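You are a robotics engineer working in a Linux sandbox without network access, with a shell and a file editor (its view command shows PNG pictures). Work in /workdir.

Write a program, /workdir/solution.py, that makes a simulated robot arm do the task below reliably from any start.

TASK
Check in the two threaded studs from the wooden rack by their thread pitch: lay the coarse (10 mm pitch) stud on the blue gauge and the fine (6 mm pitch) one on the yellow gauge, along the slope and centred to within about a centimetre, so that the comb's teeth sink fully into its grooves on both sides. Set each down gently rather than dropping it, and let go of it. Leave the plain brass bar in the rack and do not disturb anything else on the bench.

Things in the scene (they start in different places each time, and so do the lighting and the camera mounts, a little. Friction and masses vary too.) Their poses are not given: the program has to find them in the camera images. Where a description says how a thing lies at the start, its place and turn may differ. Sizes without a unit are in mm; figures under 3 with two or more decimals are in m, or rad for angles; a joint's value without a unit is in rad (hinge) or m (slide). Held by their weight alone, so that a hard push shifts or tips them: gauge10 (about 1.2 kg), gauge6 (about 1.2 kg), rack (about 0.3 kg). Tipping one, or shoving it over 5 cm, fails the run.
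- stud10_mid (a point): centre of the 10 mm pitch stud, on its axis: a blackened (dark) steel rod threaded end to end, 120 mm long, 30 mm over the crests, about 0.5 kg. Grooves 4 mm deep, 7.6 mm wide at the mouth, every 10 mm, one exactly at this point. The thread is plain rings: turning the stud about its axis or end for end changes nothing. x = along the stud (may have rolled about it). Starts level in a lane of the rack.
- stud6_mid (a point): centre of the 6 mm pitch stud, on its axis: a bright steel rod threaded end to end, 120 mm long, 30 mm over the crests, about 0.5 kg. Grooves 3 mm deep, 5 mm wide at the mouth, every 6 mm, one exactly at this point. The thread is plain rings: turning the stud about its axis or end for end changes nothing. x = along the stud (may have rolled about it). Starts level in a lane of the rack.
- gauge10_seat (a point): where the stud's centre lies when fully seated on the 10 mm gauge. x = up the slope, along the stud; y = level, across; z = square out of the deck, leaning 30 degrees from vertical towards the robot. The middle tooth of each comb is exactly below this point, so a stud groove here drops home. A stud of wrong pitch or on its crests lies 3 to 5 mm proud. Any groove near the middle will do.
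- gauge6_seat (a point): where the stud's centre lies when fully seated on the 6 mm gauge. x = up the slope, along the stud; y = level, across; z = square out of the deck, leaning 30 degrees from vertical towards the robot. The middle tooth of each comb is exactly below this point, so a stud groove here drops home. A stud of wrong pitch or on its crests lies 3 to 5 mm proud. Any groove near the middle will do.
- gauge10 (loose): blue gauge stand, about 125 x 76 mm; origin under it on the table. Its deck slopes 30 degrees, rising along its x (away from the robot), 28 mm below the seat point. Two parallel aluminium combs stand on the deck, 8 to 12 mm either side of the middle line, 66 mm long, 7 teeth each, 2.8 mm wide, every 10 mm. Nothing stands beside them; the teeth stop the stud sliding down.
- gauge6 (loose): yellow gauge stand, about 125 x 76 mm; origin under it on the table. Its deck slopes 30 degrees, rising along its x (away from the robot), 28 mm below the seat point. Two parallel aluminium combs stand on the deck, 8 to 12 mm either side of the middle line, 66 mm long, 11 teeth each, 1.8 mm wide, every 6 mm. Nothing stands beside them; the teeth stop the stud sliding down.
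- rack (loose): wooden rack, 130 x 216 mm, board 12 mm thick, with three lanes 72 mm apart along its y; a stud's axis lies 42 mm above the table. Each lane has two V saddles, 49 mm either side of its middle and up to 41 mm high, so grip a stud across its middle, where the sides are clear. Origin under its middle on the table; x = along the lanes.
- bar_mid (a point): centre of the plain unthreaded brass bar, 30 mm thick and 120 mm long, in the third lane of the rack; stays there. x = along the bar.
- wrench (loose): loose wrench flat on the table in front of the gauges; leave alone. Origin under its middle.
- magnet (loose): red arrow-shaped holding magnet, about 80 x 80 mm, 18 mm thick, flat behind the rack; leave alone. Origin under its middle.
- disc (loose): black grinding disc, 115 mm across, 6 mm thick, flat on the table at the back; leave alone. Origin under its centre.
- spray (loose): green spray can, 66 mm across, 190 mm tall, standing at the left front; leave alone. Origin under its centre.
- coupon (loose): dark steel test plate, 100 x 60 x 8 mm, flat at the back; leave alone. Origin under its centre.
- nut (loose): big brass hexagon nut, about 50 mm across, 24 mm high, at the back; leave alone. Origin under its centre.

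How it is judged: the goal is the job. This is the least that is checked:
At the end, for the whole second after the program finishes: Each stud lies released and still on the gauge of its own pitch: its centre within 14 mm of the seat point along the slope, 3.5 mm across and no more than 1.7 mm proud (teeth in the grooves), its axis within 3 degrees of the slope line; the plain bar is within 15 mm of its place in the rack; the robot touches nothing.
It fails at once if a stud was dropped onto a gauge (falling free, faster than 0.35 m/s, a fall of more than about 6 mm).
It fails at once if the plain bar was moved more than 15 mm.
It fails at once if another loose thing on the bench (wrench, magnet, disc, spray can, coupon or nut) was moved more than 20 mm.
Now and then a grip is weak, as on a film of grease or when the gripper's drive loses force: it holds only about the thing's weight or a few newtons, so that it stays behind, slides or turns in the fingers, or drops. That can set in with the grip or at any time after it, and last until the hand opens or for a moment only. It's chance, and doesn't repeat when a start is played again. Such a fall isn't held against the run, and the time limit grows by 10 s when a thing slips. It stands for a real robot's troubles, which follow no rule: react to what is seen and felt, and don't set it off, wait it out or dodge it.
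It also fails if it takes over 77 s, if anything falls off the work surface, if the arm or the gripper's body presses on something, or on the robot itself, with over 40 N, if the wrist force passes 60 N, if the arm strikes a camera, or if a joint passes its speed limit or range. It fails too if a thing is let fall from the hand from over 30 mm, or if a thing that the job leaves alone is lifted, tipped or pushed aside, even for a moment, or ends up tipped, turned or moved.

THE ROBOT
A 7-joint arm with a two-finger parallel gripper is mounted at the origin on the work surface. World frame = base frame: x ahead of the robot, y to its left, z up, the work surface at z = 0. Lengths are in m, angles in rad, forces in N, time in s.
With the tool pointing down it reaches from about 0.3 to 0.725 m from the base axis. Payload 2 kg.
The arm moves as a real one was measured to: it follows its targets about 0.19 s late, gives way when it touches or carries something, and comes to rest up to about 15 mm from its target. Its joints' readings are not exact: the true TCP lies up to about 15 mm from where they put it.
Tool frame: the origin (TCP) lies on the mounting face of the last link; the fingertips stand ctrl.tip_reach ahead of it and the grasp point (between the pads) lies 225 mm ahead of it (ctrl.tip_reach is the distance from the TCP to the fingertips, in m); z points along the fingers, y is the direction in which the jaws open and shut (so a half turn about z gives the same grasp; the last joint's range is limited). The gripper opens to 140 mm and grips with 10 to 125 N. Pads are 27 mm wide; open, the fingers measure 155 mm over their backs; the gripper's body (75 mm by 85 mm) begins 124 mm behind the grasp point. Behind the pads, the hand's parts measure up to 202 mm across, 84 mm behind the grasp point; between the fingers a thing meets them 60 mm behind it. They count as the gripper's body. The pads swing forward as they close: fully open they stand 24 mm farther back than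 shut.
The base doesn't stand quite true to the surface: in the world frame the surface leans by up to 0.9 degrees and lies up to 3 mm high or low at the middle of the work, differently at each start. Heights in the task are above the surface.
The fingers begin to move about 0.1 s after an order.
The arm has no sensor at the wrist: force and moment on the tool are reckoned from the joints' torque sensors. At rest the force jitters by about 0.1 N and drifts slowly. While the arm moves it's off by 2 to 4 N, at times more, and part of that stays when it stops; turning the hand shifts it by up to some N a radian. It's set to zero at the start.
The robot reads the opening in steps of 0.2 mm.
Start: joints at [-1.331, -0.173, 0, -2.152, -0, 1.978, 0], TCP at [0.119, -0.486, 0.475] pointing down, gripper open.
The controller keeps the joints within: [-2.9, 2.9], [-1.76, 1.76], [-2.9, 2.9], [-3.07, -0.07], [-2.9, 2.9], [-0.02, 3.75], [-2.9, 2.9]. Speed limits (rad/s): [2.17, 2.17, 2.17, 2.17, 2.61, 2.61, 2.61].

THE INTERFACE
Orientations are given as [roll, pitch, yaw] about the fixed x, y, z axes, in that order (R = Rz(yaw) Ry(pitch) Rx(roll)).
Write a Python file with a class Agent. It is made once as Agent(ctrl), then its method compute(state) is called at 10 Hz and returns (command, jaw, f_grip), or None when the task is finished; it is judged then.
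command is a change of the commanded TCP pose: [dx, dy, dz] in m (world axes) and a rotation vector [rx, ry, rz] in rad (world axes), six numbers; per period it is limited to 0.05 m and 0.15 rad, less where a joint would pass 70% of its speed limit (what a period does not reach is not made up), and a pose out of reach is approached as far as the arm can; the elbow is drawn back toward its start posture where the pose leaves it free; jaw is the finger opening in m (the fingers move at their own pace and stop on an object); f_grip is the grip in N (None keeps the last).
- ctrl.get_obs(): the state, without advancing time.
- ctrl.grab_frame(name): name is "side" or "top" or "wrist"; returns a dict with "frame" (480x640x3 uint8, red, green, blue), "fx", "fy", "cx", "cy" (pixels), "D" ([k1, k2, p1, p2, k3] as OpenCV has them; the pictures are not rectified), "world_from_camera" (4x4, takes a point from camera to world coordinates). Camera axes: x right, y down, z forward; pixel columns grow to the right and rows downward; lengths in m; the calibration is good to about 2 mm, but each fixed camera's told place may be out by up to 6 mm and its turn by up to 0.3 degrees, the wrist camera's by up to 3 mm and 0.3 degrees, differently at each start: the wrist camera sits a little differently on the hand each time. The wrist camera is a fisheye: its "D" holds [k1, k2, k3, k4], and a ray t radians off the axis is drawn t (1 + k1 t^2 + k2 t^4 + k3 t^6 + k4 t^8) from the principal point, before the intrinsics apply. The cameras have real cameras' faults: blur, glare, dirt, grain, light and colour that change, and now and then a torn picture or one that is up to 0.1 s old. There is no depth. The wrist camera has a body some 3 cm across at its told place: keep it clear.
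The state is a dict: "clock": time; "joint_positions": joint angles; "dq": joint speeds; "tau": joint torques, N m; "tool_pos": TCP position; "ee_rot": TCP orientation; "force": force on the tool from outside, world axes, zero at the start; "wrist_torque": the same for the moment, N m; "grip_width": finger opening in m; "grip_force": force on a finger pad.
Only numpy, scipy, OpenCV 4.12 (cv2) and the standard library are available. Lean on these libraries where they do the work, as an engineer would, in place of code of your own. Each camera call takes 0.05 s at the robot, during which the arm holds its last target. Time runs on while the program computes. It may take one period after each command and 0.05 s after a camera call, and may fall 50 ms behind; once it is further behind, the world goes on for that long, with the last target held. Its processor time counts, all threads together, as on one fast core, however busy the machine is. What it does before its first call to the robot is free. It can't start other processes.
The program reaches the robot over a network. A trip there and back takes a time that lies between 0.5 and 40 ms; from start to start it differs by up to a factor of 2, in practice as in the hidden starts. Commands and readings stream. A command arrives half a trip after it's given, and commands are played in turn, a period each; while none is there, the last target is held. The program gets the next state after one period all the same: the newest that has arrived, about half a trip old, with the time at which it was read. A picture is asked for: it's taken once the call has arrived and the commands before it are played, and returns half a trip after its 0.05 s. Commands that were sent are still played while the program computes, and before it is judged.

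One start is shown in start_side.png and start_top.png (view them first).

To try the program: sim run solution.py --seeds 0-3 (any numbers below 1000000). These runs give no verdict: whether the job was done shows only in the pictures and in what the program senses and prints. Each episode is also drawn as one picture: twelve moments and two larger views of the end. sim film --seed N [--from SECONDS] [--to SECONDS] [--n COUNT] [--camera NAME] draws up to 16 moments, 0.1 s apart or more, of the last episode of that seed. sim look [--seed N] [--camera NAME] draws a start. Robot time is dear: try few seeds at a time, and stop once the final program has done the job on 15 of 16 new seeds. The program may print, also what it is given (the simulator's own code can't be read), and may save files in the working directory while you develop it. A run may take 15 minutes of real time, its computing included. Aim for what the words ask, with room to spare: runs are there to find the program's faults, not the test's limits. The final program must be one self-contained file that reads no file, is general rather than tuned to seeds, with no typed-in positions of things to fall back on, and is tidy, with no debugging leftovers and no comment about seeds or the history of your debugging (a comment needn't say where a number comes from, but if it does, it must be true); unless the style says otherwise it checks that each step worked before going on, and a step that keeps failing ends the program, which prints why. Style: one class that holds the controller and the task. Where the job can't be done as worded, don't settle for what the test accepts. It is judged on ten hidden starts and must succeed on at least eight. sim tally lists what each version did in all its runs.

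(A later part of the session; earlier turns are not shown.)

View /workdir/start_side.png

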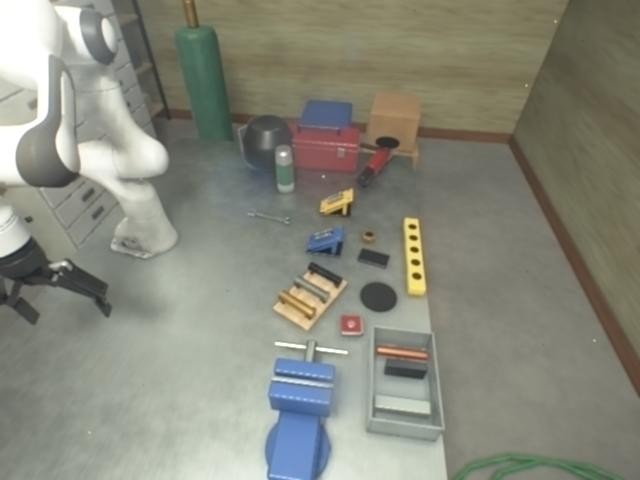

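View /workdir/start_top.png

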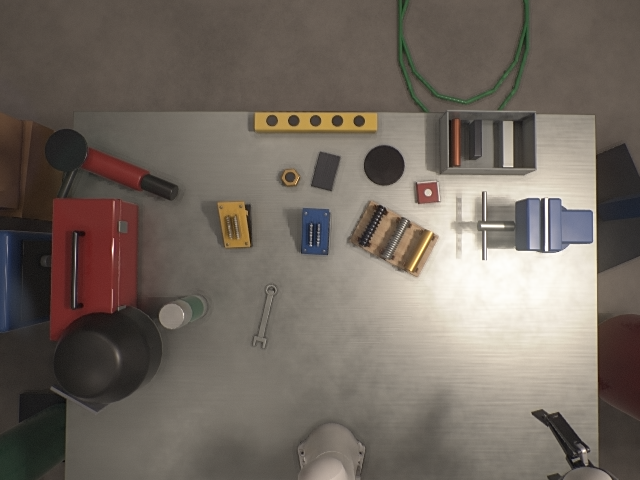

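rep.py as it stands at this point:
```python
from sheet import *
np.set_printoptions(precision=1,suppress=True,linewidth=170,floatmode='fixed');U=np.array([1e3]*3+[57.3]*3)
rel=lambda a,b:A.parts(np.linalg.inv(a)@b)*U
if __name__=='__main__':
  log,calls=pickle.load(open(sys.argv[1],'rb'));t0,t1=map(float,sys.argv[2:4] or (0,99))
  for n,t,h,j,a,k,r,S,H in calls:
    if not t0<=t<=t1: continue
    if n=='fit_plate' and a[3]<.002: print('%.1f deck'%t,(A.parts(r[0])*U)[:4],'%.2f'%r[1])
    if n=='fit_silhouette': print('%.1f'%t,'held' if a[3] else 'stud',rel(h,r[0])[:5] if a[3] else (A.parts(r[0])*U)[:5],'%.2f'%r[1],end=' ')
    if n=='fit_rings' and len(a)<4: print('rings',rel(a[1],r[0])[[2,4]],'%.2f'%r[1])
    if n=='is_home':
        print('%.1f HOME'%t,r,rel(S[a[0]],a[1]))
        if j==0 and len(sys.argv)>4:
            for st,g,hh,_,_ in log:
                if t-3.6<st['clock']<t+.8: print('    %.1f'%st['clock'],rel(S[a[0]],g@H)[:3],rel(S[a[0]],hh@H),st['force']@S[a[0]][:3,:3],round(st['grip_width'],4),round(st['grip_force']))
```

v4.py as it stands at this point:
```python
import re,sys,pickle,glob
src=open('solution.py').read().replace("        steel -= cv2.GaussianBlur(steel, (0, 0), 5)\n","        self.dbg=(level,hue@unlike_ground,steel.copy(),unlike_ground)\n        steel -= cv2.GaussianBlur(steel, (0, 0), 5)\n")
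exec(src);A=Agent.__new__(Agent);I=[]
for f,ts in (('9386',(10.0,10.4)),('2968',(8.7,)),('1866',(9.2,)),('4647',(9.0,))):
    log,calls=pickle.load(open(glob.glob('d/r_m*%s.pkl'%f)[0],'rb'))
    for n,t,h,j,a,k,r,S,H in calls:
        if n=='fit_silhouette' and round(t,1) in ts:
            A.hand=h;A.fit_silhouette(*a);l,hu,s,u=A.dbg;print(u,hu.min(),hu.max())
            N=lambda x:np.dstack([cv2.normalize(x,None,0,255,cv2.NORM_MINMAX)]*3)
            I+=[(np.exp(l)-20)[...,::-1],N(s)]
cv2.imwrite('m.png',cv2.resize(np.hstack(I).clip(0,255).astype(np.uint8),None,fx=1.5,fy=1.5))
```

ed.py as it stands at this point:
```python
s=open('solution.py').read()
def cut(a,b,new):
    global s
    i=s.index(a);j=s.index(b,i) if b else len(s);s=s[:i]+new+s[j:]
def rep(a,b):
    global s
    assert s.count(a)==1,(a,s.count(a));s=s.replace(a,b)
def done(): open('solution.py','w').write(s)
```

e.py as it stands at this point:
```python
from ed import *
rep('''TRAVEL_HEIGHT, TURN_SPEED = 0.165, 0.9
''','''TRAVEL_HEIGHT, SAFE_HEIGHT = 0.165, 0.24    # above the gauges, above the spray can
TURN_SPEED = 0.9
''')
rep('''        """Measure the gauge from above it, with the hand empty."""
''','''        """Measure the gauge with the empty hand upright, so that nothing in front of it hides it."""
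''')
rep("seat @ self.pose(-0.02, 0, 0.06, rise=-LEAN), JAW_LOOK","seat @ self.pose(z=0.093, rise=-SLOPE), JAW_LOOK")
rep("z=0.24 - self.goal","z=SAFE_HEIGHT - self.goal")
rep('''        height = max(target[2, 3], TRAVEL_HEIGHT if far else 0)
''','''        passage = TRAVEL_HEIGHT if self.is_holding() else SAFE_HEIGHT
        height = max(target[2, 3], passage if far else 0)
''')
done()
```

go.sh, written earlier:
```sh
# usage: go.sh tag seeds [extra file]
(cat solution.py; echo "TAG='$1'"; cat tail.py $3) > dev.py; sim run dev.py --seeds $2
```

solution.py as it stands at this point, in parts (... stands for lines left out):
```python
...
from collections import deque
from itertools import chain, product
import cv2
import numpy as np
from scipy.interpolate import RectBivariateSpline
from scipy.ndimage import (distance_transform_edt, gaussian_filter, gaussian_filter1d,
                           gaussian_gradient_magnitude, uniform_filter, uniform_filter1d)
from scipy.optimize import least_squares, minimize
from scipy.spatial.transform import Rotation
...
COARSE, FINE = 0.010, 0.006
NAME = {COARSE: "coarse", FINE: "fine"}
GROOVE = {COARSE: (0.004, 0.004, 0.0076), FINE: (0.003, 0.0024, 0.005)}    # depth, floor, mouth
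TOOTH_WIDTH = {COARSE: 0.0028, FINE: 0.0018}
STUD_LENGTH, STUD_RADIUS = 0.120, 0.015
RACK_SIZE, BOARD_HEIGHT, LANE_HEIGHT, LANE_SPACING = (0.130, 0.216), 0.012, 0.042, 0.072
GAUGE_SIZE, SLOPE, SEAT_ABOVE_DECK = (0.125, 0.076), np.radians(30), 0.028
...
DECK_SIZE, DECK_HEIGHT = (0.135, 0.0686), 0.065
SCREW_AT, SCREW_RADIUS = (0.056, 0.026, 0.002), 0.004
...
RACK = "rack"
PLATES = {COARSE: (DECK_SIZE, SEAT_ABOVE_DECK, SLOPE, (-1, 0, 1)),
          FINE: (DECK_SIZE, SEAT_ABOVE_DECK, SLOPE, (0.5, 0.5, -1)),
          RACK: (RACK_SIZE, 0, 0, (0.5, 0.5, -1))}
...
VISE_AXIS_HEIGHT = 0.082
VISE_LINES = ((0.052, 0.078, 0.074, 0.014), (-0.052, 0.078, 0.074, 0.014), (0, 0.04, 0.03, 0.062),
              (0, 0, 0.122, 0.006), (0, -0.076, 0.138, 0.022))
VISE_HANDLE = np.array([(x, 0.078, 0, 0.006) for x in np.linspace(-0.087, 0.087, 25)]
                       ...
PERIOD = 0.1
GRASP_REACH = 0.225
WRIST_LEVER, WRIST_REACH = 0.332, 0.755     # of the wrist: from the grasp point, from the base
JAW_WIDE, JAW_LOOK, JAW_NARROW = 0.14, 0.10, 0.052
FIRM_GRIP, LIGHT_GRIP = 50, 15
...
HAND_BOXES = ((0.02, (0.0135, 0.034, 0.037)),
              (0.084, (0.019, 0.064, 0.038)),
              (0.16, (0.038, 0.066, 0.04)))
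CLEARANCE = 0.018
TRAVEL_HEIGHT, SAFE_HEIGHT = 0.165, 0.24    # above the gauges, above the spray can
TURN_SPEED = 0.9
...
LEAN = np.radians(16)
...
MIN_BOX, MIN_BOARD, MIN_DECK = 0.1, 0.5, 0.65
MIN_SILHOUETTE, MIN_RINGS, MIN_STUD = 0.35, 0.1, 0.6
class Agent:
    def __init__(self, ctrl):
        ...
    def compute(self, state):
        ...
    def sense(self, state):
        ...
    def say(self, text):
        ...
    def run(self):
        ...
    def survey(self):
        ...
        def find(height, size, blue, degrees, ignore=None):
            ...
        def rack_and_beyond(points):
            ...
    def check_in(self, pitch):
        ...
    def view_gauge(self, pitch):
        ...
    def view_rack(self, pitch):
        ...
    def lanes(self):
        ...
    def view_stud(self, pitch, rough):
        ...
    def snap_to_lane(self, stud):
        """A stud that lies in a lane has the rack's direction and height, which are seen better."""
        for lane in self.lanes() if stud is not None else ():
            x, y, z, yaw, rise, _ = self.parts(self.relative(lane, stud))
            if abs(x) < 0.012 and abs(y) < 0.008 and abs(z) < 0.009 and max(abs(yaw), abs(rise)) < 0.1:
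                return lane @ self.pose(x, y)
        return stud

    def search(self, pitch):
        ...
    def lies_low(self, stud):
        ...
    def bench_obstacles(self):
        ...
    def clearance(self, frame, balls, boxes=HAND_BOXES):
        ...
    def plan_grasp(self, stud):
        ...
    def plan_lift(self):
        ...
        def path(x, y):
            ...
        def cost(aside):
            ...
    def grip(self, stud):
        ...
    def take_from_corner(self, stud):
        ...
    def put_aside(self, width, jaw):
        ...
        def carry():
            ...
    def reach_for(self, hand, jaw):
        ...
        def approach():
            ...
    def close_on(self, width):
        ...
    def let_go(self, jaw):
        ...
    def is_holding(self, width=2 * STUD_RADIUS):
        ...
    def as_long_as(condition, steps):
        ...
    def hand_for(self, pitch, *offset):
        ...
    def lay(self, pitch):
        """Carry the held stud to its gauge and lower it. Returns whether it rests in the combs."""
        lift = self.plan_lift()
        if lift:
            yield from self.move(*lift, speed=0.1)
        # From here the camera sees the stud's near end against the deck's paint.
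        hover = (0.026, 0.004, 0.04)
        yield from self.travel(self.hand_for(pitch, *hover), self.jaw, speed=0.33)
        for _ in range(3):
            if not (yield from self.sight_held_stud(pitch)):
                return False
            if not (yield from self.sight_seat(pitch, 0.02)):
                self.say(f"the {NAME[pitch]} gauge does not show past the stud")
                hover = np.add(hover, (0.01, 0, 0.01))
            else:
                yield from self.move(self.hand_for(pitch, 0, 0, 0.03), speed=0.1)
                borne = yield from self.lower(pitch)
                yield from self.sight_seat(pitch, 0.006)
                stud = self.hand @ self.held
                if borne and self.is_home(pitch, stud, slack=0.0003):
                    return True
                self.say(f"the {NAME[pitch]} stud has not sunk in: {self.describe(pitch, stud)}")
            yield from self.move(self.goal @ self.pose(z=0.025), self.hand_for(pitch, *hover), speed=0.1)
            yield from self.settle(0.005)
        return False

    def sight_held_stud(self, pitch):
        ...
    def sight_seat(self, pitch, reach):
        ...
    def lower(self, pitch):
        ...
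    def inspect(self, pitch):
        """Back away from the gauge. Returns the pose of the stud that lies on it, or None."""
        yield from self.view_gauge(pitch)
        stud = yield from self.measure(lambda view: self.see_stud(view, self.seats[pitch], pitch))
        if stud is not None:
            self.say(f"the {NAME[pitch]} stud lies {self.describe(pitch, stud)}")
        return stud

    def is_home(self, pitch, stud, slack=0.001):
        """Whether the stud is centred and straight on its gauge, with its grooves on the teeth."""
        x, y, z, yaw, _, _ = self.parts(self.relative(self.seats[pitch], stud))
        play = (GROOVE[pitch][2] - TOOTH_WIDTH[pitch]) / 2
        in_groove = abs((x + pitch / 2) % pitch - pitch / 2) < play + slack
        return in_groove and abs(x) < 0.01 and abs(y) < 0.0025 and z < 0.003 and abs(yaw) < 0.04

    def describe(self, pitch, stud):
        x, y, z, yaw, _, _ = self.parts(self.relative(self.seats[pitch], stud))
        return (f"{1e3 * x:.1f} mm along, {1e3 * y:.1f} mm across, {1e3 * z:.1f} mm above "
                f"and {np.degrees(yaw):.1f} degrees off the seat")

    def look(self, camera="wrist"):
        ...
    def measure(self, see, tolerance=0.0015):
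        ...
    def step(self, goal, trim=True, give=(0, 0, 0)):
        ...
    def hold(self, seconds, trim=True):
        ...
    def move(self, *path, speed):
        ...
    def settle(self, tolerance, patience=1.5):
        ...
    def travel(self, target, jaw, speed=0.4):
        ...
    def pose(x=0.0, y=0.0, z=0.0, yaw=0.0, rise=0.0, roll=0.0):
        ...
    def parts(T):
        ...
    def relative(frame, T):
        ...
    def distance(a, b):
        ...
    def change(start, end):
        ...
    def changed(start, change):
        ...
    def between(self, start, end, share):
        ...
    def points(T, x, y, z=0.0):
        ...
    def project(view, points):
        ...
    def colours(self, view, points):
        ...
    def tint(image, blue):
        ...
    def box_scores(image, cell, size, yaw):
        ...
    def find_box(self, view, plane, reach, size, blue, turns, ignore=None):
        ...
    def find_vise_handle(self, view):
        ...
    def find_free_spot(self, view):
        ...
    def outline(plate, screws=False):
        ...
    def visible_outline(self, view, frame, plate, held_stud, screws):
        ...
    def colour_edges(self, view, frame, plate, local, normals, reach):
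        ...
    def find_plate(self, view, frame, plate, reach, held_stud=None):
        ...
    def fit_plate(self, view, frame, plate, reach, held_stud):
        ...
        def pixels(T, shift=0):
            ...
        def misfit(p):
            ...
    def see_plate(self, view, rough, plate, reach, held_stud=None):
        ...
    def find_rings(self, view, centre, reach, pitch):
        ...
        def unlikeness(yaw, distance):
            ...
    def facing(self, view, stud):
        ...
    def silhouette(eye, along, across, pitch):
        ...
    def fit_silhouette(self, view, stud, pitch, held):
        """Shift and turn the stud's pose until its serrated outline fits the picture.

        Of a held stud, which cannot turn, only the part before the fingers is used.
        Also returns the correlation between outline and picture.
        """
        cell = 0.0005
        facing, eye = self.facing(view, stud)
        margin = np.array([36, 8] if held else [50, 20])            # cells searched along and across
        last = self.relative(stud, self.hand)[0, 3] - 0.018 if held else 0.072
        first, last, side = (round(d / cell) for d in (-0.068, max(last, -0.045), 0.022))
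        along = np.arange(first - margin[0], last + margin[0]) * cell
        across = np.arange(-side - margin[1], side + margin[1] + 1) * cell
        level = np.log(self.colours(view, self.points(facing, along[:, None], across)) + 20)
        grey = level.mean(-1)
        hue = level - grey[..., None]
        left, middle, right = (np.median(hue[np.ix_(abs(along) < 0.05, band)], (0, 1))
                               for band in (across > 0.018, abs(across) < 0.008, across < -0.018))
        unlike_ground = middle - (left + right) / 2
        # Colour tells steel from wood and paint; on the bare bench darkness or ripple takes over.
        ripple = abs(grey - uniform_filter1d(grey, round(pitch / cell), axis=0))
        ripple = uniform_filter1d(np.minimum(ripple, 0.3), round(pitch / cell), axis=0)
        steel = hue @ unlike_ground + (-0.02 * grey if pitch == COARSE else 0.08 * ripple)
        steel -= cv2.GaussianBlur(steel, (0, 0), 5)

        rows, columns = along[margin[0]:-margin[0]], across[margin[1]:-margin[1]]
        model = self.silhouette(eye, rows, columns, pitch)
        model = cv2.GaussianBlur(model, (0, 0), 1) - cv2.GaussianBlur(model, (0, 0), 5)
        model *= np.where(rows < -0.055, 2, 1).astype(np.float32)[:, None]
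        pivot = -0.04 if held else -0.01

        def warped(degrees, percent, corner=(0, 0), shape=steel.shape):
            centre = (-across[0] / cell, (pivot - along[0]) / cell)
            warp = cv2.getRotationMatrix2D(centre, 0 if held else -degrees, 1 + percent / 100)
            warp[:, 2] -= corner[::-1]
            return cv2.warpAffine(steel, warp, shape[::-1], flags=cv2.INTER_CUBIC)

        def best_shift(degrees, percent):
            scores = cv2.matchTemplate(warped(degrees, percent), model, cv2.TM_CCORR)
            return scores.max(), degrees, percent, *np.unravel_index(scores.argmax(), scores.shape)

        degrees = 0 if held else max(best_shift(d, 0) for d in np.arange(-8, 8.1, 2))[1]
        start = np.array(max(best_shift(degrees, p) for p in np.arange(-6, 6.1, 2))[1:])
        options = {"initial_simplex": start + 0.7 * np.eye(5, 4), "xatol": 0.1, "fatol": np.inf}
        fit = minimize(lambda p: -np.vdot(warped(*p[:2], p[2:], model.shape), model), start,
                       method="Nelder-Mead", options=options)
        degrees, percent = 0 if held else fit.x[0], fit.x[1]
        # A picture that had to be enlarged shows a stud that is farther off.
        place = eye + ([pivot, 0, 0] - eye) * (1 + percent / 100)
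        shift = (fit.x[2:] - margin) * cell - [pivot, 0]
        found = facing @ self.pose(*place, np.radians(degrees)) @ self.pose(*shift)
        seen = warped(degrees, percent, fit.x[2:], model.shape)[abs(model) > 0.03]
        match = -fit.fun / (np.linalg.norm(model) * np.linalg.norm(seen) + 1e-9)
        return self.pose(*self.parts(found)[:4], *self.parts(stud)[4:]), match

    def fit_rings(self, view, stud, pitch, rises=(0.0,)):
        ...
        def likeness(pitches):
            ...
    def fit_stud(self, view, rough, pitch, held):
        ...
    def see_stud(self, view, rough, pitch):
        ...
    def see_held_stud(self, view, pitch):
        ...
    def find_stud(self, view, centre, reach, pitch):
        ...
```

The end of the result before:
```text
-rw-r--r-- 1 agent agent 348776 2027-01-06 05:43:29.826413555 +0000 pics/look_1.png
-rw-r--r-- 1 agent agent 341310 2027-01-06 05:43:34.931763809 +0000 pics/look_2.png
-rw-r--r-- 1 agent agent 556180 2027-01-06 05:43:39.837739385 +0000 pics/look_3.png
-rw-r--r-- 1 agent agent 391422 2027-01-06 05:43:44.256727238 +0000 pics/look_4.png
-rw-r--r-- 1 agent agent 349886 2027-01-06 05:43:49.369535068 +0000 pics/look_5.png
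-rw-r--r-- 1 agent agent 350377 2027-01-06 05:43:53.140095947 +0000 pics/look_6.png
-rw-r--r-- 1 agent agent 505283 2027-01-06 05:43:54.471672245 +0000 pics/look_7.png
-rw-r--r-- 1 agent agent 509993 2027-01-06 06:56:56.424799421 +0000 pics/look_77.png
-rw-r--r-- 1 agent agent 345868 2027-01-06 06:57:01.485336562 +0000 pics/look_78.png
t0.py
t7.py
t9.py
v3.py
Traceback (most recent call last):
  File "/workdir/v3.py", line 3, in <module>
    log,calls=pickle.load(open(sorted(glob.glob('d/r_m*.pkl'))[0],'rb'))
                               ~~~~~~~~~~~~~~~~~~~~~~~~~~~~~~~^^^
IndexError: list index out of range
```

```bash
cd /workdir && bash go.sh n 112; sim tally | tail -2; sed -i 's/r_m/r_n/' v3.py; python3 v3.py | tail -16; grep -n "look_" t7.py t9.py; python3 rep.py d/r_n*.pkl 0 40
```

```text
seed 112: stopped at 77.00 s: out of time (77.0 s, 0.92 s of it while the program computed)
  peaks (forces smoothed over 0.04 s; joint_speed as a share of its limit): {'wrist_N': 7.48, 'joint_speed': 0.49}
  printed:
     28.7 s: the fine stud lies -4.5 mm along, 0.2 mm across, -1.0 mm above and -0.1 degrees off the seat
     51.4 s: the coarse stud lies -4.1 mm along, -0.0 mm across, -3.8 mm above and -0.1 degrees off the seat
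     67.7 s: the coarse stud lies -4.2 mm along, -0.1 mm across, -4.2 mm above and -0.1 degrees off the seat
seed 112 drawn, picture: /workdir/pics/film_48_112.png
1 run
version 22, dev.py: 1 runs, on seeds 112; peak wrist force 8 N, highest fall 0 mm, largest shift of a thing to be left alone 2 mm
The program as it stands hasn't run.
[[  63.5   72.7  548.0  400.0  497.0  318.0  599.7   51.0]
 [ -61.2   95.3  428.0  424.0  515.8  352.5  665.3   39.0]
 [-112.6  -27.0  416.0  348.0  527.6  378.9  649.6   79.0]
 [ -96.0   81.2  392.0  380.0  506.2  327.2  602.7   56.0]
 [-127.2   35.6  396.0  380.0  520.8  336.8  620.3   14.0]
 [-126.8   37.5  392.0  336.0  521.2  308.0  605.4   32.0]
 [-131.0  -23.5  388.0  352.0  520.9  359.7  633.0   16.0]
 [-135.7   16.4  352.0  372.0  478.1  319.4  637.7   22.0]
 [-138.2  -11.9  396.0  328.0  533.3  308.4  616.1   75.0]
 [-131.0   52.4  392.0  412.0  500.3  321.6  594.8   55.0]
 [-142.7   49.8  400.0  396.0  545.2  354.1  667.5    4.0]
 [-152.5   31.0  420.0  364.0  571.4  328.1  658.9   82.0]
 [-155.9    5.2  420.0  392.0  571.5  354.9  672.7   15.0]
 [-157.2   21.1  376.0  368.0  534.3  358.7  643.5   18.0]
 [-124.8  103.1  424.0  352.0  558.0  261.1  642.1   77.0]
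 [-138.4   86.4  444.0  392.0  571.1  289.7  677.3   24.0]]
t7.py:5:    im=cv2.imread(f'pics/look_{i}.png');f['frame']=im[...,::-1].copy()
t9.py:7:N=sorted(glob.glob('pics/look_*'),key=lambda n:int(n[10:-4]));N=N[:6]+N[8:];I=[]
4.7 deck [542.0 381.6  80.2  -0.7] 0.88
4.8 deck [541.8 381.6  80.5  -0.7] 0.92
rings [12.8 -0.0] 0.58
rings [-20.4  -0.0] -0.42
8.4 stud [ 629.1 -307.3   51.5   21.9   -0.0] 0.45 rings [ 1.2 -0.0] 0.61
8.4 deck [ 603.9 -243.4   17.9   22.1] 0.76
8.7 deck [ 603.9 -243.5   17.9   22.1] 0.80
10.8 stud [ 630.2 -306.7   49.3   22.6   -0.0] 0.44 rings [ 2.4 -0.0] 0.57
11.0 stud [ 629.5 -306.4   51.7   22.7   -0.0] 0.41 rings [-1.2 -0.0] 0.52
19.8 held [-0.7  1.7 -1.9  0.0 15.7] 0.87 rings [-0.0 -0.0] 0.57
20.0 held [-0.7  1.5 -2.4 -0.0 15.7] 0.85 rings [-0.0 -0.0] 0.57
20.1 deck [538.2 385.1  82.1  -0.3] 0.96
20.3 deck [538.3 385.1  81.7  -0.4] 0.95
21.4 deck [537.5 385.6  81.3  -0.3] 0.98
21.7 deck [536.6 385.7  82.9  -0.2] 0.98
22.1 deck [536.5 385.5  82.5  -0.5] 0.95
22.4 deck [536.4 385.8  82.7  -0.1] 0.97
22.8 deck [536.7 385.8  81.3  -0.1] 0.95
23.2 deck [536.3 385.6  82.0  -0.4] 0.97
23.5 deck [536.5 385.7  81.3  -0.2] 0.97
23.9 deck [536.3 385.7  81.6  -0.3] 0.91
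24.2 deck [536.1 385.7  81.9  -0.2] 0.99
24.6 deck [536.0 385.6  82.1  -0.3] 1.00
24.9 deck [536.1 385.6  81.8  -0.2] 1.00
25.0 deck [536.1 385.6  81.8  -0.2] 0.99
25.2 HOME True [-1.1 -0.6 -0.7 -0.1 -0.2 -0.2]
28.0 deck [541.4 381.1  80.5  -0.7] 0.95
28.2 deck [541.3 381.0  80.6  -0.7] 0.92
28.3 stud [536.8 381.6  82.5  -0.8  30.0] 0.48 rings [-7.3 -0.0] 0.63
28.5 stud [537.0 381.7  82.1  -0.8  30.0] 0.49 rings [-6.1 -0.0] 0.63
28.7 HOME True [-4.5  0.2 -1.0 -0.1  0.0 -0.1]
31.2 deck [578.3  78.6  83.0 -16.8] 0.98
31.4 deck [578.3  78.7  83.3 -16.8] 0.98
rings [-2.5 -0.0] 0.54
rings [-37.8  -0.0] 0.07
34.2 stud [ 574.9 -175.0   41.5   22.0   -0.0] 0.49 rings [ 2.6 -0.0] 0.72
34.2 deck [ 603.4 -244.0   16.3   22.2] 0.80
34.5 deck [ 603.3 -244.0   16.5   22.3] 0.76
35.8 stud [ 576.5 -174.0   45.8   21.7   -0.0] 0.51 rings [ 0.0 -0.0] 0.74
36.0 stud [ 576.2 -172.9   45.3   22.4   -0.0] 0.49 rings [ 0.0 -0.0] 0.76
```

```bash
cd /workdir && python3 rep.py d/r_n*.pkl 44 70; cat > v4.py <<'EOF'
from rep import *
import glob
log,calls=pickle.load(open(sorted(glob.glob('d/r_n*.pkl'))[0],'rb'))
I=[]
for tt in (28.3,51.1):
    c=min((c for c in calls if c[0]=='fit_silhouette'),key=lambda c:abs(c[1]-tt))
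    v,seat,p,_=c[4]
    I.append(draw(v,[c[6][0]],[A.see_plate(v,seat,p,.01)],'',S=6,x0=245,y0=255,w=110,h=150))
    print(rel(seat,A.see_plate(v,seat,p,.01)),rel(seat,v['world_from_camera']))
c=min((c for c in calls if c[0]=='fit_plate'),key=lambda c:abs(c[1]-4.8))
im=draw(c[4][0],[],[c[6][0]],'',S=6,x0=245,y0=255,w=110,h=150)
for u in (A.project(c[4][0],A.points(c[6][0],np.arange(-5,6)[:,None]*.006,np.array([-.014,.014]),-.008)).reshape(-1,2)-[245,255]+.5)*6-.5: cv2.circle(im,tuple(int(k) for k in u.round()),2,(0,0,255),-1)
save(I+[im],3)
EOF
python3 v4.py
```

View /workdir/m.png

```text
44.3 deck [576.3  84.2  83.7 -16.6] 0.98
44.7 deck [576.0  84.1  83.7 -16.8] 1.00
45.1 deck [576.0  84.2  83.4 -16.8] 1.00
45.4 deck [575.9  84.3  83.6 -16.8] 1.00
45.8 deck [576.2  84.4  82.7 -16.7] 0.95
46.1 deck [575.8  84.5  83.1 -16.6] 0.94
46.5 deck [575.8  84.5  82.7 -16.6] 0.94
46.9 deck [575.7  84.5  82.9 -16.7] 0.94
47.2 deck [575.6  84.6  82.8 -16.8] 0.96
47.7 deck [575.6  84.6  82.8 -16.7] 0.97
47.9 deck [575.7  84.6  82.6 -16.7] 0.96
48.0 HOME True [-0.1 -0.1 -0.3 -0.0 -0.0 -0.1]
50.6 deck [577.9  78.8  83.7 -16.8] 0.96
50.8 deck [578.1  78.8  83.3 -16.7] 0.92
50.9 stud [576.0  79.6  80.8 -16.9  30.0] 0.62 rings [-3.7 -0.0] 0.78
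51.2 stud [576.0  79.6  80.8 -16.8  30.0] 0.63 rings [-3.7 -0.0] 0.75
51.4 HOME False [-4.1 -0.0 -3.8 -0.1  0.0 -0.0]
52.8 stud [574.2  85.2  84.9 -16.3  30.0] 0.62 rings [-1.2 -0.0] 0.74
53.0 stud [574.6  84.8  84.3 -16.6  30.0] 0.65 rings [-1.2 -0.0] 0.75
58.9 held [-5.7  2.2 -5.2 -0.0 16.2] 0.85 rings [-0.9 -0.0] 0.55
59.0 held [-5.7  2.2 -5.2  0.0 16.2] 0.84 rings [-0.9 -0.0] 0.56
59.2 deck [577.4  82.9  84.0 -16.8] 1.00
59.3 deck [577.3  82.8  83.9 -16.9] 1.00
60.3 deck [577.1  83.3  83.7 -16.8] 0.94
60.7 deck [576.8  83.7  83.8 -16.6] 1.00
61.0 deck [576.6  84.0  83.9 -16.7] 1.00
61.4 deck [576.6  84.0  83.5 -16.7] 0.98
61.7 deck [576.4  84.2  83.9 -16.8] 0.98
62.1 deck [576.4  84.2  83.2 -16.6] 0.90
62.5 deck [576.4  84.1  83.1 -16.7] 0.96
62.8 deck [576.3  84.2  83.0 -16.7] 0.96
63.2 deck [576.0  84.3  83.6 -16.8] 0.96
63.5 deck [576.1  84.4  83.2 -16.6] 0.93
63.9 deck [576.1  84.3  83.1 -16.6] 0.92
64.1 deck [576.1  84.3  83.2 -16.6] 0.93
64.2 HOME True [-0.4 -0.1 -1.4 -0.2 -0.1 -0.1]
67.0 deck [578.4  78.7  83.5 -16.9] 0.94
67.2 deck [578.5  78.7  83.3 -16.9] 0.94
67.3 stud [576.4  79.4  80.5 -17.1  30.0] 0.62 rings [-3.7 -0.0] 0.79
67.5 stud [576.5  79.4  80.2 -16.9  30.0] 0.63 rings [-3.7  0.0] 0.80
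67.7 HOME False [-4.2 -0.1 -4.2 -0.1  0.0 -0.1]
69.3 stud [575.1  85.3  84.3 -16.4  30.0] 0.64 rings [-1.2 -0.0] 0.72
69.5 stud [574.9  85.5  84.6 -16.4  30.0] 0.63 rings [-1.2 -0.0] 0.74
[ 0.1  0.1  0.1 -0.0  0.0 -0.0] [  37.1   23.4  307.9   90.4    0.2 -162.2]
[-0.0  0.0 -0.3  0.0  0.0  0.0] [  36.7   26.3  305.7   90.3    0.1 -162.1]
```

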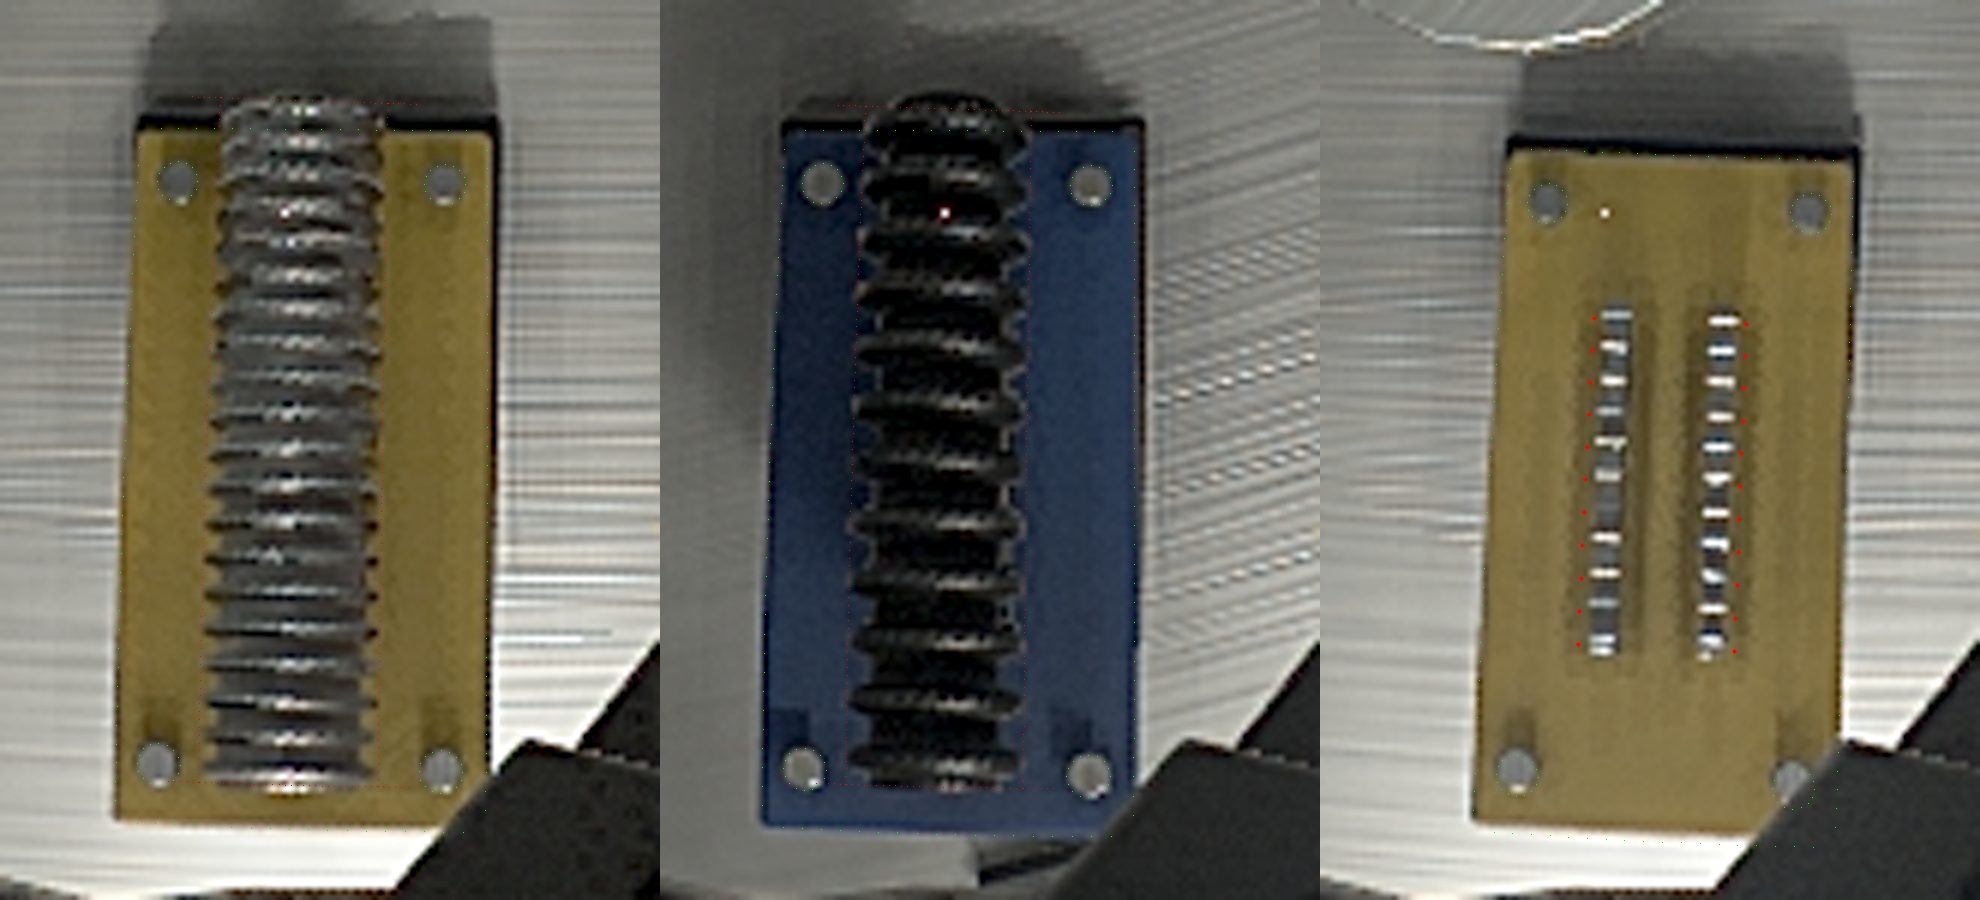

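```bash
cd /workdir && cat > e.py <<'EOF'
from ed import *
cut('    def is_home(self','    def describe(','''    def is_home(self, pitch, stud, proud=0.0012):
        """Whether the stud lies centred, straight and low on its gauge."""
        x, y, z, yaw, _, _ = self.parts(self.relative(self.seats[pitch], stud))
        return abs(x) < 0.011 and abs(y) < 0.0025 and z < proud and abs(yaw) < 0.04

    def meshes(self, pitch, stud):
        """Whether the stud's grooves are in line with the comb's teeth."""
        x = self.relative(self.seats[pitch], stud)[0, 3]
        play = (GROOVE[pitch][2] - TOOTH_WIDTH[pitch]) / 2
        return abs((x + pitch / 2) % pitch - pitch / 2) < play + 0.0003

''')
rep("if borne and self.is_home(pitch, stud, slack=0.0003):","if borne and self.meshes(pitch, stud) and self.is_home(pitch, stud, proud=0.003):")
done()
EOF
python3 e.py; bash go.sh o 112,36,48,53; sim tally | tail -2; for f in d/r_o*.pkl; do python3 rep.py $f | grep -B2 HOME | grep -v -e deck -e '--'; done
```

```text
seed 112: ran (51.82 s, 0.62 s of it while the program computed)
  peaks (forces smoothed over 0.04 s; joint_speed as a share of its limit): {'wrist_N': 7.47, 'joint_speed': 0.49}
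  printed:
     27.7 s: the fine stud lies -4.7 mm along, -0.0 mm across, -1.2 mm above and 0.1 degrees off the seat
     50.5 s: the coarse stud lies -4.0 mm along, 0.0 mm across, -3.5 mm above and -0.1 degrees off the seat
     50.5 s: both studs are checked in
    d/r_o_1799226152608646.pkl
seed 36: ran (54.03 s, 0.47 s of it while the program computed)
  peaks (forces smoothed over 0.04 s; joint_speed as a share of its limit): {'wrist_N': 7.17, 'joint_speed': 0.38}
  printed:
     27.0 s: the fine stud lies 10.0 mm along, 0.6 mm across, -1.6 mm above and 0.0 degrees off the seat
     52.7 s: the coarse stud lies -3.1 mm along, 0.5 mm across, -2.6 mm above and 0.0 degrees off the seat
     52.7 s: both studs are checked in
    d/r_o_1799226152650157.pkl
seed 48: ran (49.93 s, 0.43 s of it while the program computed)
  peaks (forces smoothed over 0.04 s; joint_speed as a share of its limit): {'wrist_N': 7.95, 'joint_speed': 0.39}
  printed:
     24.8 s: the coarse stud lies -3.7 mm along, 0.3 mm across, -2.6 mm above and 0.0 degrees off the seat
     48.6 s: the fine stud lies -2.9 mm along, 0.6 mm across, -1.1 mm above and -0.0 degrees off the seat
     48.6 s: both studs are checked in
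    d/r_o_1799226152932492.pkl
seed 53: ran (62.03 s, 0.38 s of it while the program computed)
  peaks (forces smoothed over 0.04 s; joint_speed as a share of its limit): {'wrist_N': 7.59, 'joint_speed': 0.4}
  printed:
     13.8 s: the coarse stud slipped out of the fingers
     19.8 s: the coarse stud slipped out of the fingers
     37.8 s: the coarse stud lies -3.4 mm along, 0.3 mm across, -2.5 mm above and 0.1 degrees off the seat
     60.7 s: the fine stud lies -2.9 mm along, 0.8 mm across, -1.7 mm above and -0.0 degrees off the seat
     60.7 s: both studs are checked in
    d/r_o_1799226152806669.pkl
seed 36 drawn, picture: /workdir/pics/film_52_36.png
seed 48 drawn, picture: /workdir/pics/film_52_48.png
seed 53 drawn, picture: /workdir/pics/film_52_53.png
seed 112 drawn, picture: /workdir/pics/film_52_112.png
4 run
version 23, dev.py: 4 runs, on seeds 36,48,53,112; peak wrist force 8 N, highest fall 0 mm, largest shift of a thing to be left alone 2 mm
The program as it stands hasn't run.
24.5 HOME True [-1.1 -0.5 -0.6 -0.0 -0.2 -0.2]
27.4 stud [536.7 381.6  82.4  -0.4  30.0] 0.48 rings [-7.3 -0.0] 0.60
27.6 stud [536.7 381.5  82.7  -0.7  30.0] 0.49 rings [-7.3 -0.0] 0.59
27.7 HOME True [-4.7 -0.0 -1.2  0.1  0.0  0.1]
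47.2 HOME True [-0.2 -0.1 -0.3  0.0 -0.0 -0.1]
50.1 stud [575.9  79.7  80.9 -17.0  30.0] 0.63 rings [-3.7 -0.0] 0.79
50.3 stud [575.9  79.7  81.0 -16.9  30.0] 0.63 rings [-3.7 -0.0] 0.77
50.5 HOME True [-4.0  0.0 -3.5 -0.1  0.0 -0.1]
23.5 HOME True [-0.3  0.2 -0.7  0.1 -0.1 -0.1]
26.6 stud [533.9 321.3  90.2  19.0  30.0] 0.51 rings [-1.2 -0.0] 0.74
26.8 stud [533.8 321.3  90.4  19.0  30.0] 0.51 rings [-1.2 -0.0] 0.72
27.0 HOME True [10.0  0.6 -1.6  0.0  0.0  0.0]
49.3 HOME True [ 0.3  0.0 -0.1 -0.2 -0.1 -0.1]
52.4 stud [652.7 153.3  84.9  -3.4  30.0] 0.66 rings [-3.7 -0.0] 0.76
52.6 stud [652.7 153.3  84.8  -3.4  30.0] 0.66 rings [-3.7 -0.0] 0.75
52.7 HOME True [-3.1  0.5 -2.6  0.0  0.0  0.0]
34.3 HOME True [ 0.3 -0.4 -2.1 -0.1  0.0 -0.2]
37.4 stud [515.8 313.0  86.4  14.7  30.0] 0.60 rings [-4.9 -0.0] 0.76
37.6 stud [515.9 313.1  86.1  14.9  30.0] 0.61 rings [-4.9 -0.0] 0.75
37.8 HOME True [-3.4  0.3 -2.5  0.1  0.0  0.0]
57.4 HOME True [-0.4  0.1 -2.4  0.1 -0.1 -0.0]
60.4 stud [578.5 165.4  87.3  13.2  30.0] 0.51 rings [-4.9 -0.0] 0.69
60.6 stud [578.4 165.4  87.4  13.2  30.0] 0.54 rings [-4.9 -0.0] 0.70
60.7 HOME True [-2.9  0.8 -1.7 -0.0  0.0 -0.0]
21.5 HOME True [ 0.1 -0.1 -1.1  0.1  0.0 -0.1]
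24.4 stud [490.3 313.6  79.1  10.5  30.0] 0.60 rings [-4.9 -0.0] 0.76
24.6 stud [490.4 313.6  79.0  10.6  30.0] 0.61 rings [-4.9 -0.0] 0.75
24.8 HOME True [-3.7  0.3 -2.6  0.0  0.0  0.0]
45.1 HOME True [-0.7  0.2 -2.6  0.0 -0.1  0.0]
48.2 stud [599.9  59.3  82.8   4.5  30.0] 0.61 rings [-4.8 -0.0] 0.69
48.5 stud [600.1  59.3  82.3   4.5  30.0] 0.61 rings [-3.6 -0.0] 0.68
48.6 HOME True [-2.9  0.6 -1.1 -0.0  0.0 -0.0]
```

```bash
cd /workdir && cat > v5.py <<'EOF'
import pickle,glob,numpy as np
np.set_printoptions(precision=1,suppress=True,linewidth=170)
src=open('solution.py').read()
As=[]
for new in ("np.where(rows < -0.055, 2, 1)","np.where(abs(rows) > 0.055, 2, 1)","np.where(rows < -0.055 if held else rows > 0.055, 2, 1)","np.where(held & (rows < -0.055), 2, 1)"):
    g={};exec(src.replace("np.where(rows < -0.055, 2, 1)",new),g);As.append(g['Agent'].__new__(g['Agent']))
from rep import *
I=[]
for f in sorted(glob.glob('d/r_[no]*.pkl')):
    log,calls=pickle.load(open(f,'rb'));rack=None
    for n,t,h,j,a,k,r,S,H in calls:
        if n=='fit_plate' and a[2]=='rack': rack=r[0]
        if n=='fit_silhouette' and not a[3]:
            ref=S[a[2]] if A.distance(S[a[2]],a[1])<.05 else rack
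            if ref is None: continue
            print(f[-8:-4],'%.1f'%t,a[2],'rack ' if ref is rack else 'gauge',np.array([rel(ref,B.fit_silhouette(*a)[0])[0] for B in As]))
            if ref is not rack and a[2]==FINE: I.append(draw(a[0],[r[0]],[ref],'',S=3,x0=245,y0=255,w=110,h=150))
save(I[::2],5)
R=pickle.load(open('racks.pkl','rb'))
for f,t,v,T,s,first in R:
    print([np.array([(lambda q:np.nan if q is None else rel(T,q)[0])(B.find_stud(v,A.points(T,0,0,.03),.12,p)) for B in As]) for p in (FINE,)])
EOF
python3 v5.py
```

View /workdir/m.png

```text
0287 10.8 0.006 rack  [  0.5   0.6 -12.4   0.2]
0287 11.0 0.006 rack  [-0.0 -6.4 -6.4 -6.4]
0287 28.3 0.006 gauge [-2.9 -2.8 -2.7 -2.9]
0287 28.5 0.006 gauge [-3.0 -2.8 -2.8 -3.0]
0287 34.2 0.01 rack  [-1.1 -1.1 -1.1 -1.1]
0287 35.8 0.01 rack  [1.7 1.7 1.7 1.7]
0287 36.0 0.01 rack  [1.9 1.9 1.9 1.9]
0287 50.9 0.01 gauge [-3.2 -3.3 -3.3 -3.3]
0287 51.2 0.01 gauge [-3.2 -3.2 -3.3 -3.2]
0287 52.8 0.01 gauge [-4.0 -3.9 -4.0 -4.0]
0287 53.0 0.01 gauge [-3.9 -3.9 -4.0 -4.1]
0287 67.3 0.01 gauge [-3.3 -3.5 -3.5 -3.4]
0287 67.5 0.01 gauge [-3.3 -3.5 -3.5 -3.3]
0287 69.3 0.01 gauge [-4.0 -3.9 -4.0 -4.0]
0287 69.5 0.01 gauge [-4.1 -4.0 -4.0 -4.0]
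8646 10.4 0.006 rack  [ 0.4  0.1 -0.1  0.1]
8646 10.6 0.006 rack  [0.5 0.5 0.3 0.4]
8646 27.4 0.006 gauge [-3.1 -3.0 -2.9 -3.1]
8646 27.6 0.006 gauge [-3.0 -2.9 -2.9 -3.0]
8646 33.2 0.01 rack  [-1.3 -1.3 -1.3 -1.3]
8646 34.7 0.01 rack  [1.6 1.6 1.5 1.5]
8646 35.0 0.01 rack  [1.6 1.7 1.7 1.7]
8646 50.1 0.01 gauge [-3.2 -3.2 -3.3 -3.2]
8646 50.3 0.01 gauge [-3.2 -3.3 -3.2 -3.2]
0157 9.6 0.006 rack  [-5.9  0.7 -5.9 -5.9]
0157 9.8 0.006 rack  [ 6.1  6.1 -6.0 -6.0]
0157 10.0 0.006 rack  [ 0.3  0.3 -5.8  0.3]
0157 10.1 0.006 rack  [ 0.3  0.3 -5.8  0.3]
0157 26.6 0.006 gauge [10.2 -1.5 -1.5 -1.5]
0157 26.8 0.006 gauge [10.2 -1.5 -1.5 -1.5]
0157 32.7 0.01 rack  [-0.4 -0.3 -0.5 -0.5]
0157 35.0 0.01 rack  [-1.6 -1.6 -1.7 -1.7]
0157 35.2 0.01 rack  [-1.4 -1.4 -1.5 -1.5]
0157 52.4 0.01 gauge [-2.3 -2.3 -2.3 -2.3]
0157 52.6 0.01 gauge [-2.3 -2.3 -2.3 -2.3]
6669 9.5 0.01 rack  [0.8 0.8 0.6 0.7]
6669 9.6 0.01 rack  [0.7 0.7 0.7 0.7]
6669 15.4 0.01 rack  [0.9 0.9 0.7 0.7]
6669 15.6 0.01 rack  [0.6 0.7 0.6 0.6]
6669 21.1 0.01 rack  [1.0 1.0 0.9 0.9]
6669 21.3 0.01 rack  [0.9 0.9 0.9 0.9]
6669 37.4 0.01 gauge [-2.3 -2.3 -2.4 -2.3]
6669 37.6 0.01 gauge [-2.3 -2.3 -2.3 -2.2]
6669 42.9 0.006 rack  [ 4.0 -2.9 -8.0 -8.0]
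6669 44.3 0.006 rack  [ 0.1 -0.8 -6.3 -6.3]
6669 44.5 0.006 rack  [ 0.1 -0.7 -6.4 -6.4]
6669 60.4 0.006 gauge [-1.7 -1.7 -1.7 -1.7]
6669 60.6 0.006 gauge [-1.7 -1.8 -1.7 -1.8]
2492 8.6 0.01 rack  [-0.5 -0.5 -0.7 -0.6]
2492 8.8 0.01 rack  [-0.4 -0.5 -0.5 -0.5]
2492 24.4 0.01 gauge [-2.6 -2.7 -2.7 -2.6]
2492 24.6 0.01 gauge [-2.6 -2.7 -2.7 -2.6]
2492 29.1 0.006 rack  [-0.6 -7.4 -7.4 -7.3]
2492 31.5 0.006 rack  [ -1.3  -1.3 -20.0  -1.5]
2492 31.7 0.006 rack  [-1.2 -1.2 -1.5 -1.6]
2492 48.2 0.006 gauge [-1.9 -1.9 -1.9 -1.9]
2492 48.5 0.006 gauge [-1.9 -2.0 -1.9 -1.9]
[array([-0.6, -0.6, -0.7, -0.7])]
[array([-0.8, -0.8, -0.9, -0.9])]
[array([-0.6, -0.7, -0.7, -0.8])]
[array([-0.1, -0.2, -6.8, -0.3])]
[array([-0.6, -0.8, -7.1, -7.1])]
[array([ -1.0,  -0.9, -13.5,  -1.0])]
[array([ 5.1,  5.2, -7.1, -7.1])]
[array([-1.1, -7.6, -7.6, -7.6])]
[array([-0.9, -0.9, -0.9, -0.9])]
[array([-0.8, -0.8, -0.8, -0.8])]
[array([15.8, 15.8,  nan, 15.8])]
[array([15.6, 15.7,  nan, 15.7])]
[array([15.3, 15.2,  nan, 15.4])]
[array([15.2, 15.1,  nan, 15.3])]
[array([-0.9, -0.9, -0.9, -0.9])]
[array([-0.8, -0.8, -0.8, -0.8])]
[array([ -0.0,   0.2, -19.3, -19.2])]
[array([ -0.2,  -0.3, -19.2, -19.2])]
[array([-1.0, -1.0, -1.1, -1.1])]
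[array([-1.2, -1.2, -1.3, -1.3])]
[array([nan, nan, nan, nan])]
[array([nan, nan, nan, nan])]
[array([-0.6, -0.6, -0.7, -0.7])]
[array([-0.5, -0.5, -7.4, -0.6])]
[array([nan, nan, nan, nan])]
[array([nan, nan, nan, nan])]
[array([nan, nan, nan, nan])]
```

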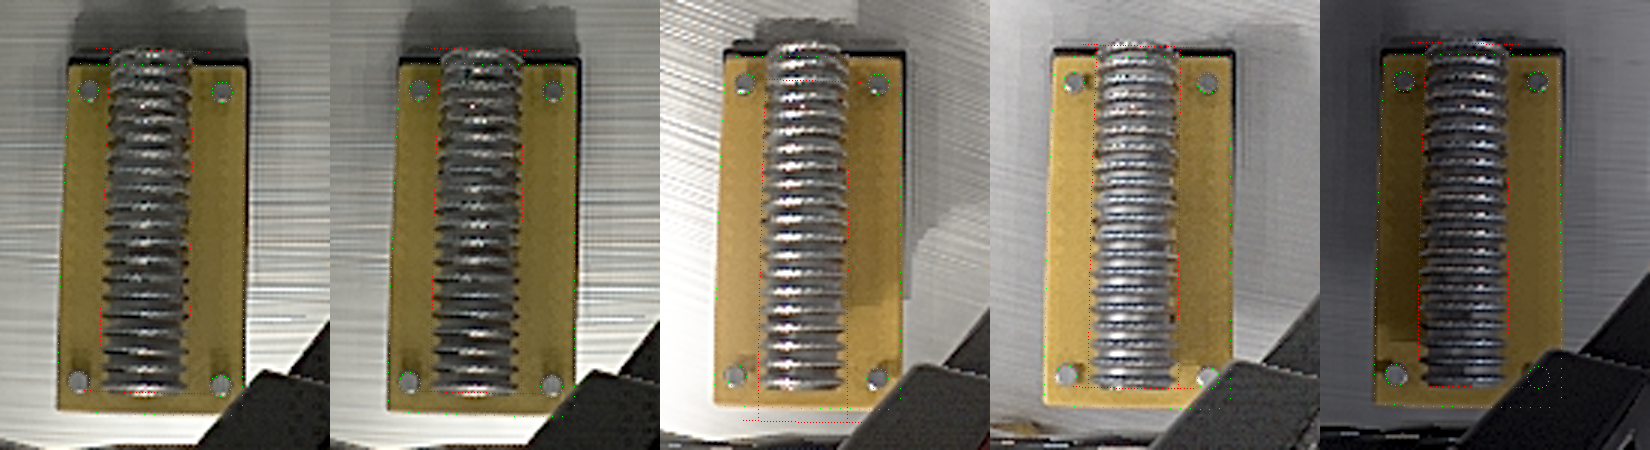

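```bash
cd /workdir && cat > e.py <<'EOF'
from ed import *
rep("        model *= np.where(rows < -0.055, 2, 1).astype(np.float32)[:, None]\n",
    "        model[abs(rows) > 0.055] *= 2                               # only the ends tell ring from ring\n")
rep('''has the rack's direction and height, which are seen better."""''','''has the rack's middle, direction and height, which show better."""''')
rep("return lane @ self.pose(x, y)","return lane @ self.pose(y=y)")
done()
EOF
python3 e.py; sim run solution.py --seeds 120-123; sim tally | tail -1
```

```text
seed 120: ran (48.22 s, 0.42 s of it while the program computed)
  peaks (forces smoothed over 0.04 s; joint_speed as a share of its limit): {'wrist_N': 7.28, 'joint_speed': 0.38}
  printed:
     24.6 s: the fine stud lies -3.9 mm along, 1.3 mm across, -2.5 mm above and -1.1 degrees off the seat
     46.9 s: the coarse stud lies -2.7 mm along, 1.4 mm across, -3.3 mm above and 0.1 degrees off the seat
     46.9 s: both studs are checked in
seed 121: ran (50.58 s, 0.54 s of it while the program computed)
  peaks (forces smoothed over 0.04 s; joint_speed as a share of its limit): {'wrist_N': 7.34, 'joint_speed': 0.54}
  printed:
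     25.5 s: the fine stud lies -4.5 mm along, -0.0 mm across, -0.4 mm above and 0.2 degrees off the seat
     49.3 s: the coarse stud lies -3.4 mm along, -0.0 mm across, -2.6 mm above and 0.3 degrees off the seat
     49.3 s: both studs are checked in
seed 122: ran (84.86 s, 2.43 s of it while the program computed)
  peaks (forces smoothed over 0.04 s; joint_speed as a share of its limit): {'wrist_N': 12.69, 'joint_speed': 0.49}
  printed:
     14.9 s: the fine stud slipped out of the fingers
     27.4 s: the fine stud needs a new grip
     54.7 s: the fine stud lies -3.2 mm along, 0.3 mm across, -0.5 mm above and -0.1 degrees off the seat
     83.5 s: the coarse stud lies -3.6 mm along, 0.5 mm across, -3.3 mm above and -0.3 degrees off the seat
     83.5 s: both studs are checked in
seed 123: ran (4.14 s, 0.41 s of it while the program computed)
  peaks (forces smoothed over 0.04 s; joint_speed as a share of its limit): {'wrist_N': 0.31, 'joint_speed': 0.0}
  printed:
      2.8 s: giving up: the top camera does not show the rack and both gauges
seed 120 drawn, picture: /workdir/pics/film_56_120.png
seed 121 drawn, picture: /workdir/pics/film_56_121.png
seed 122 drawn, picture: /workdir/pics/film_56_122.png
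seed 123 drawn, picture: /workdir/pics/film_56_123.png
4 run
version 24, solution.py as it stands: 4 runs, on seeds 120-123; peak wrist force 13 N, highest fall 7 mm, largest shift of a thing to be left alone 2 mm
```

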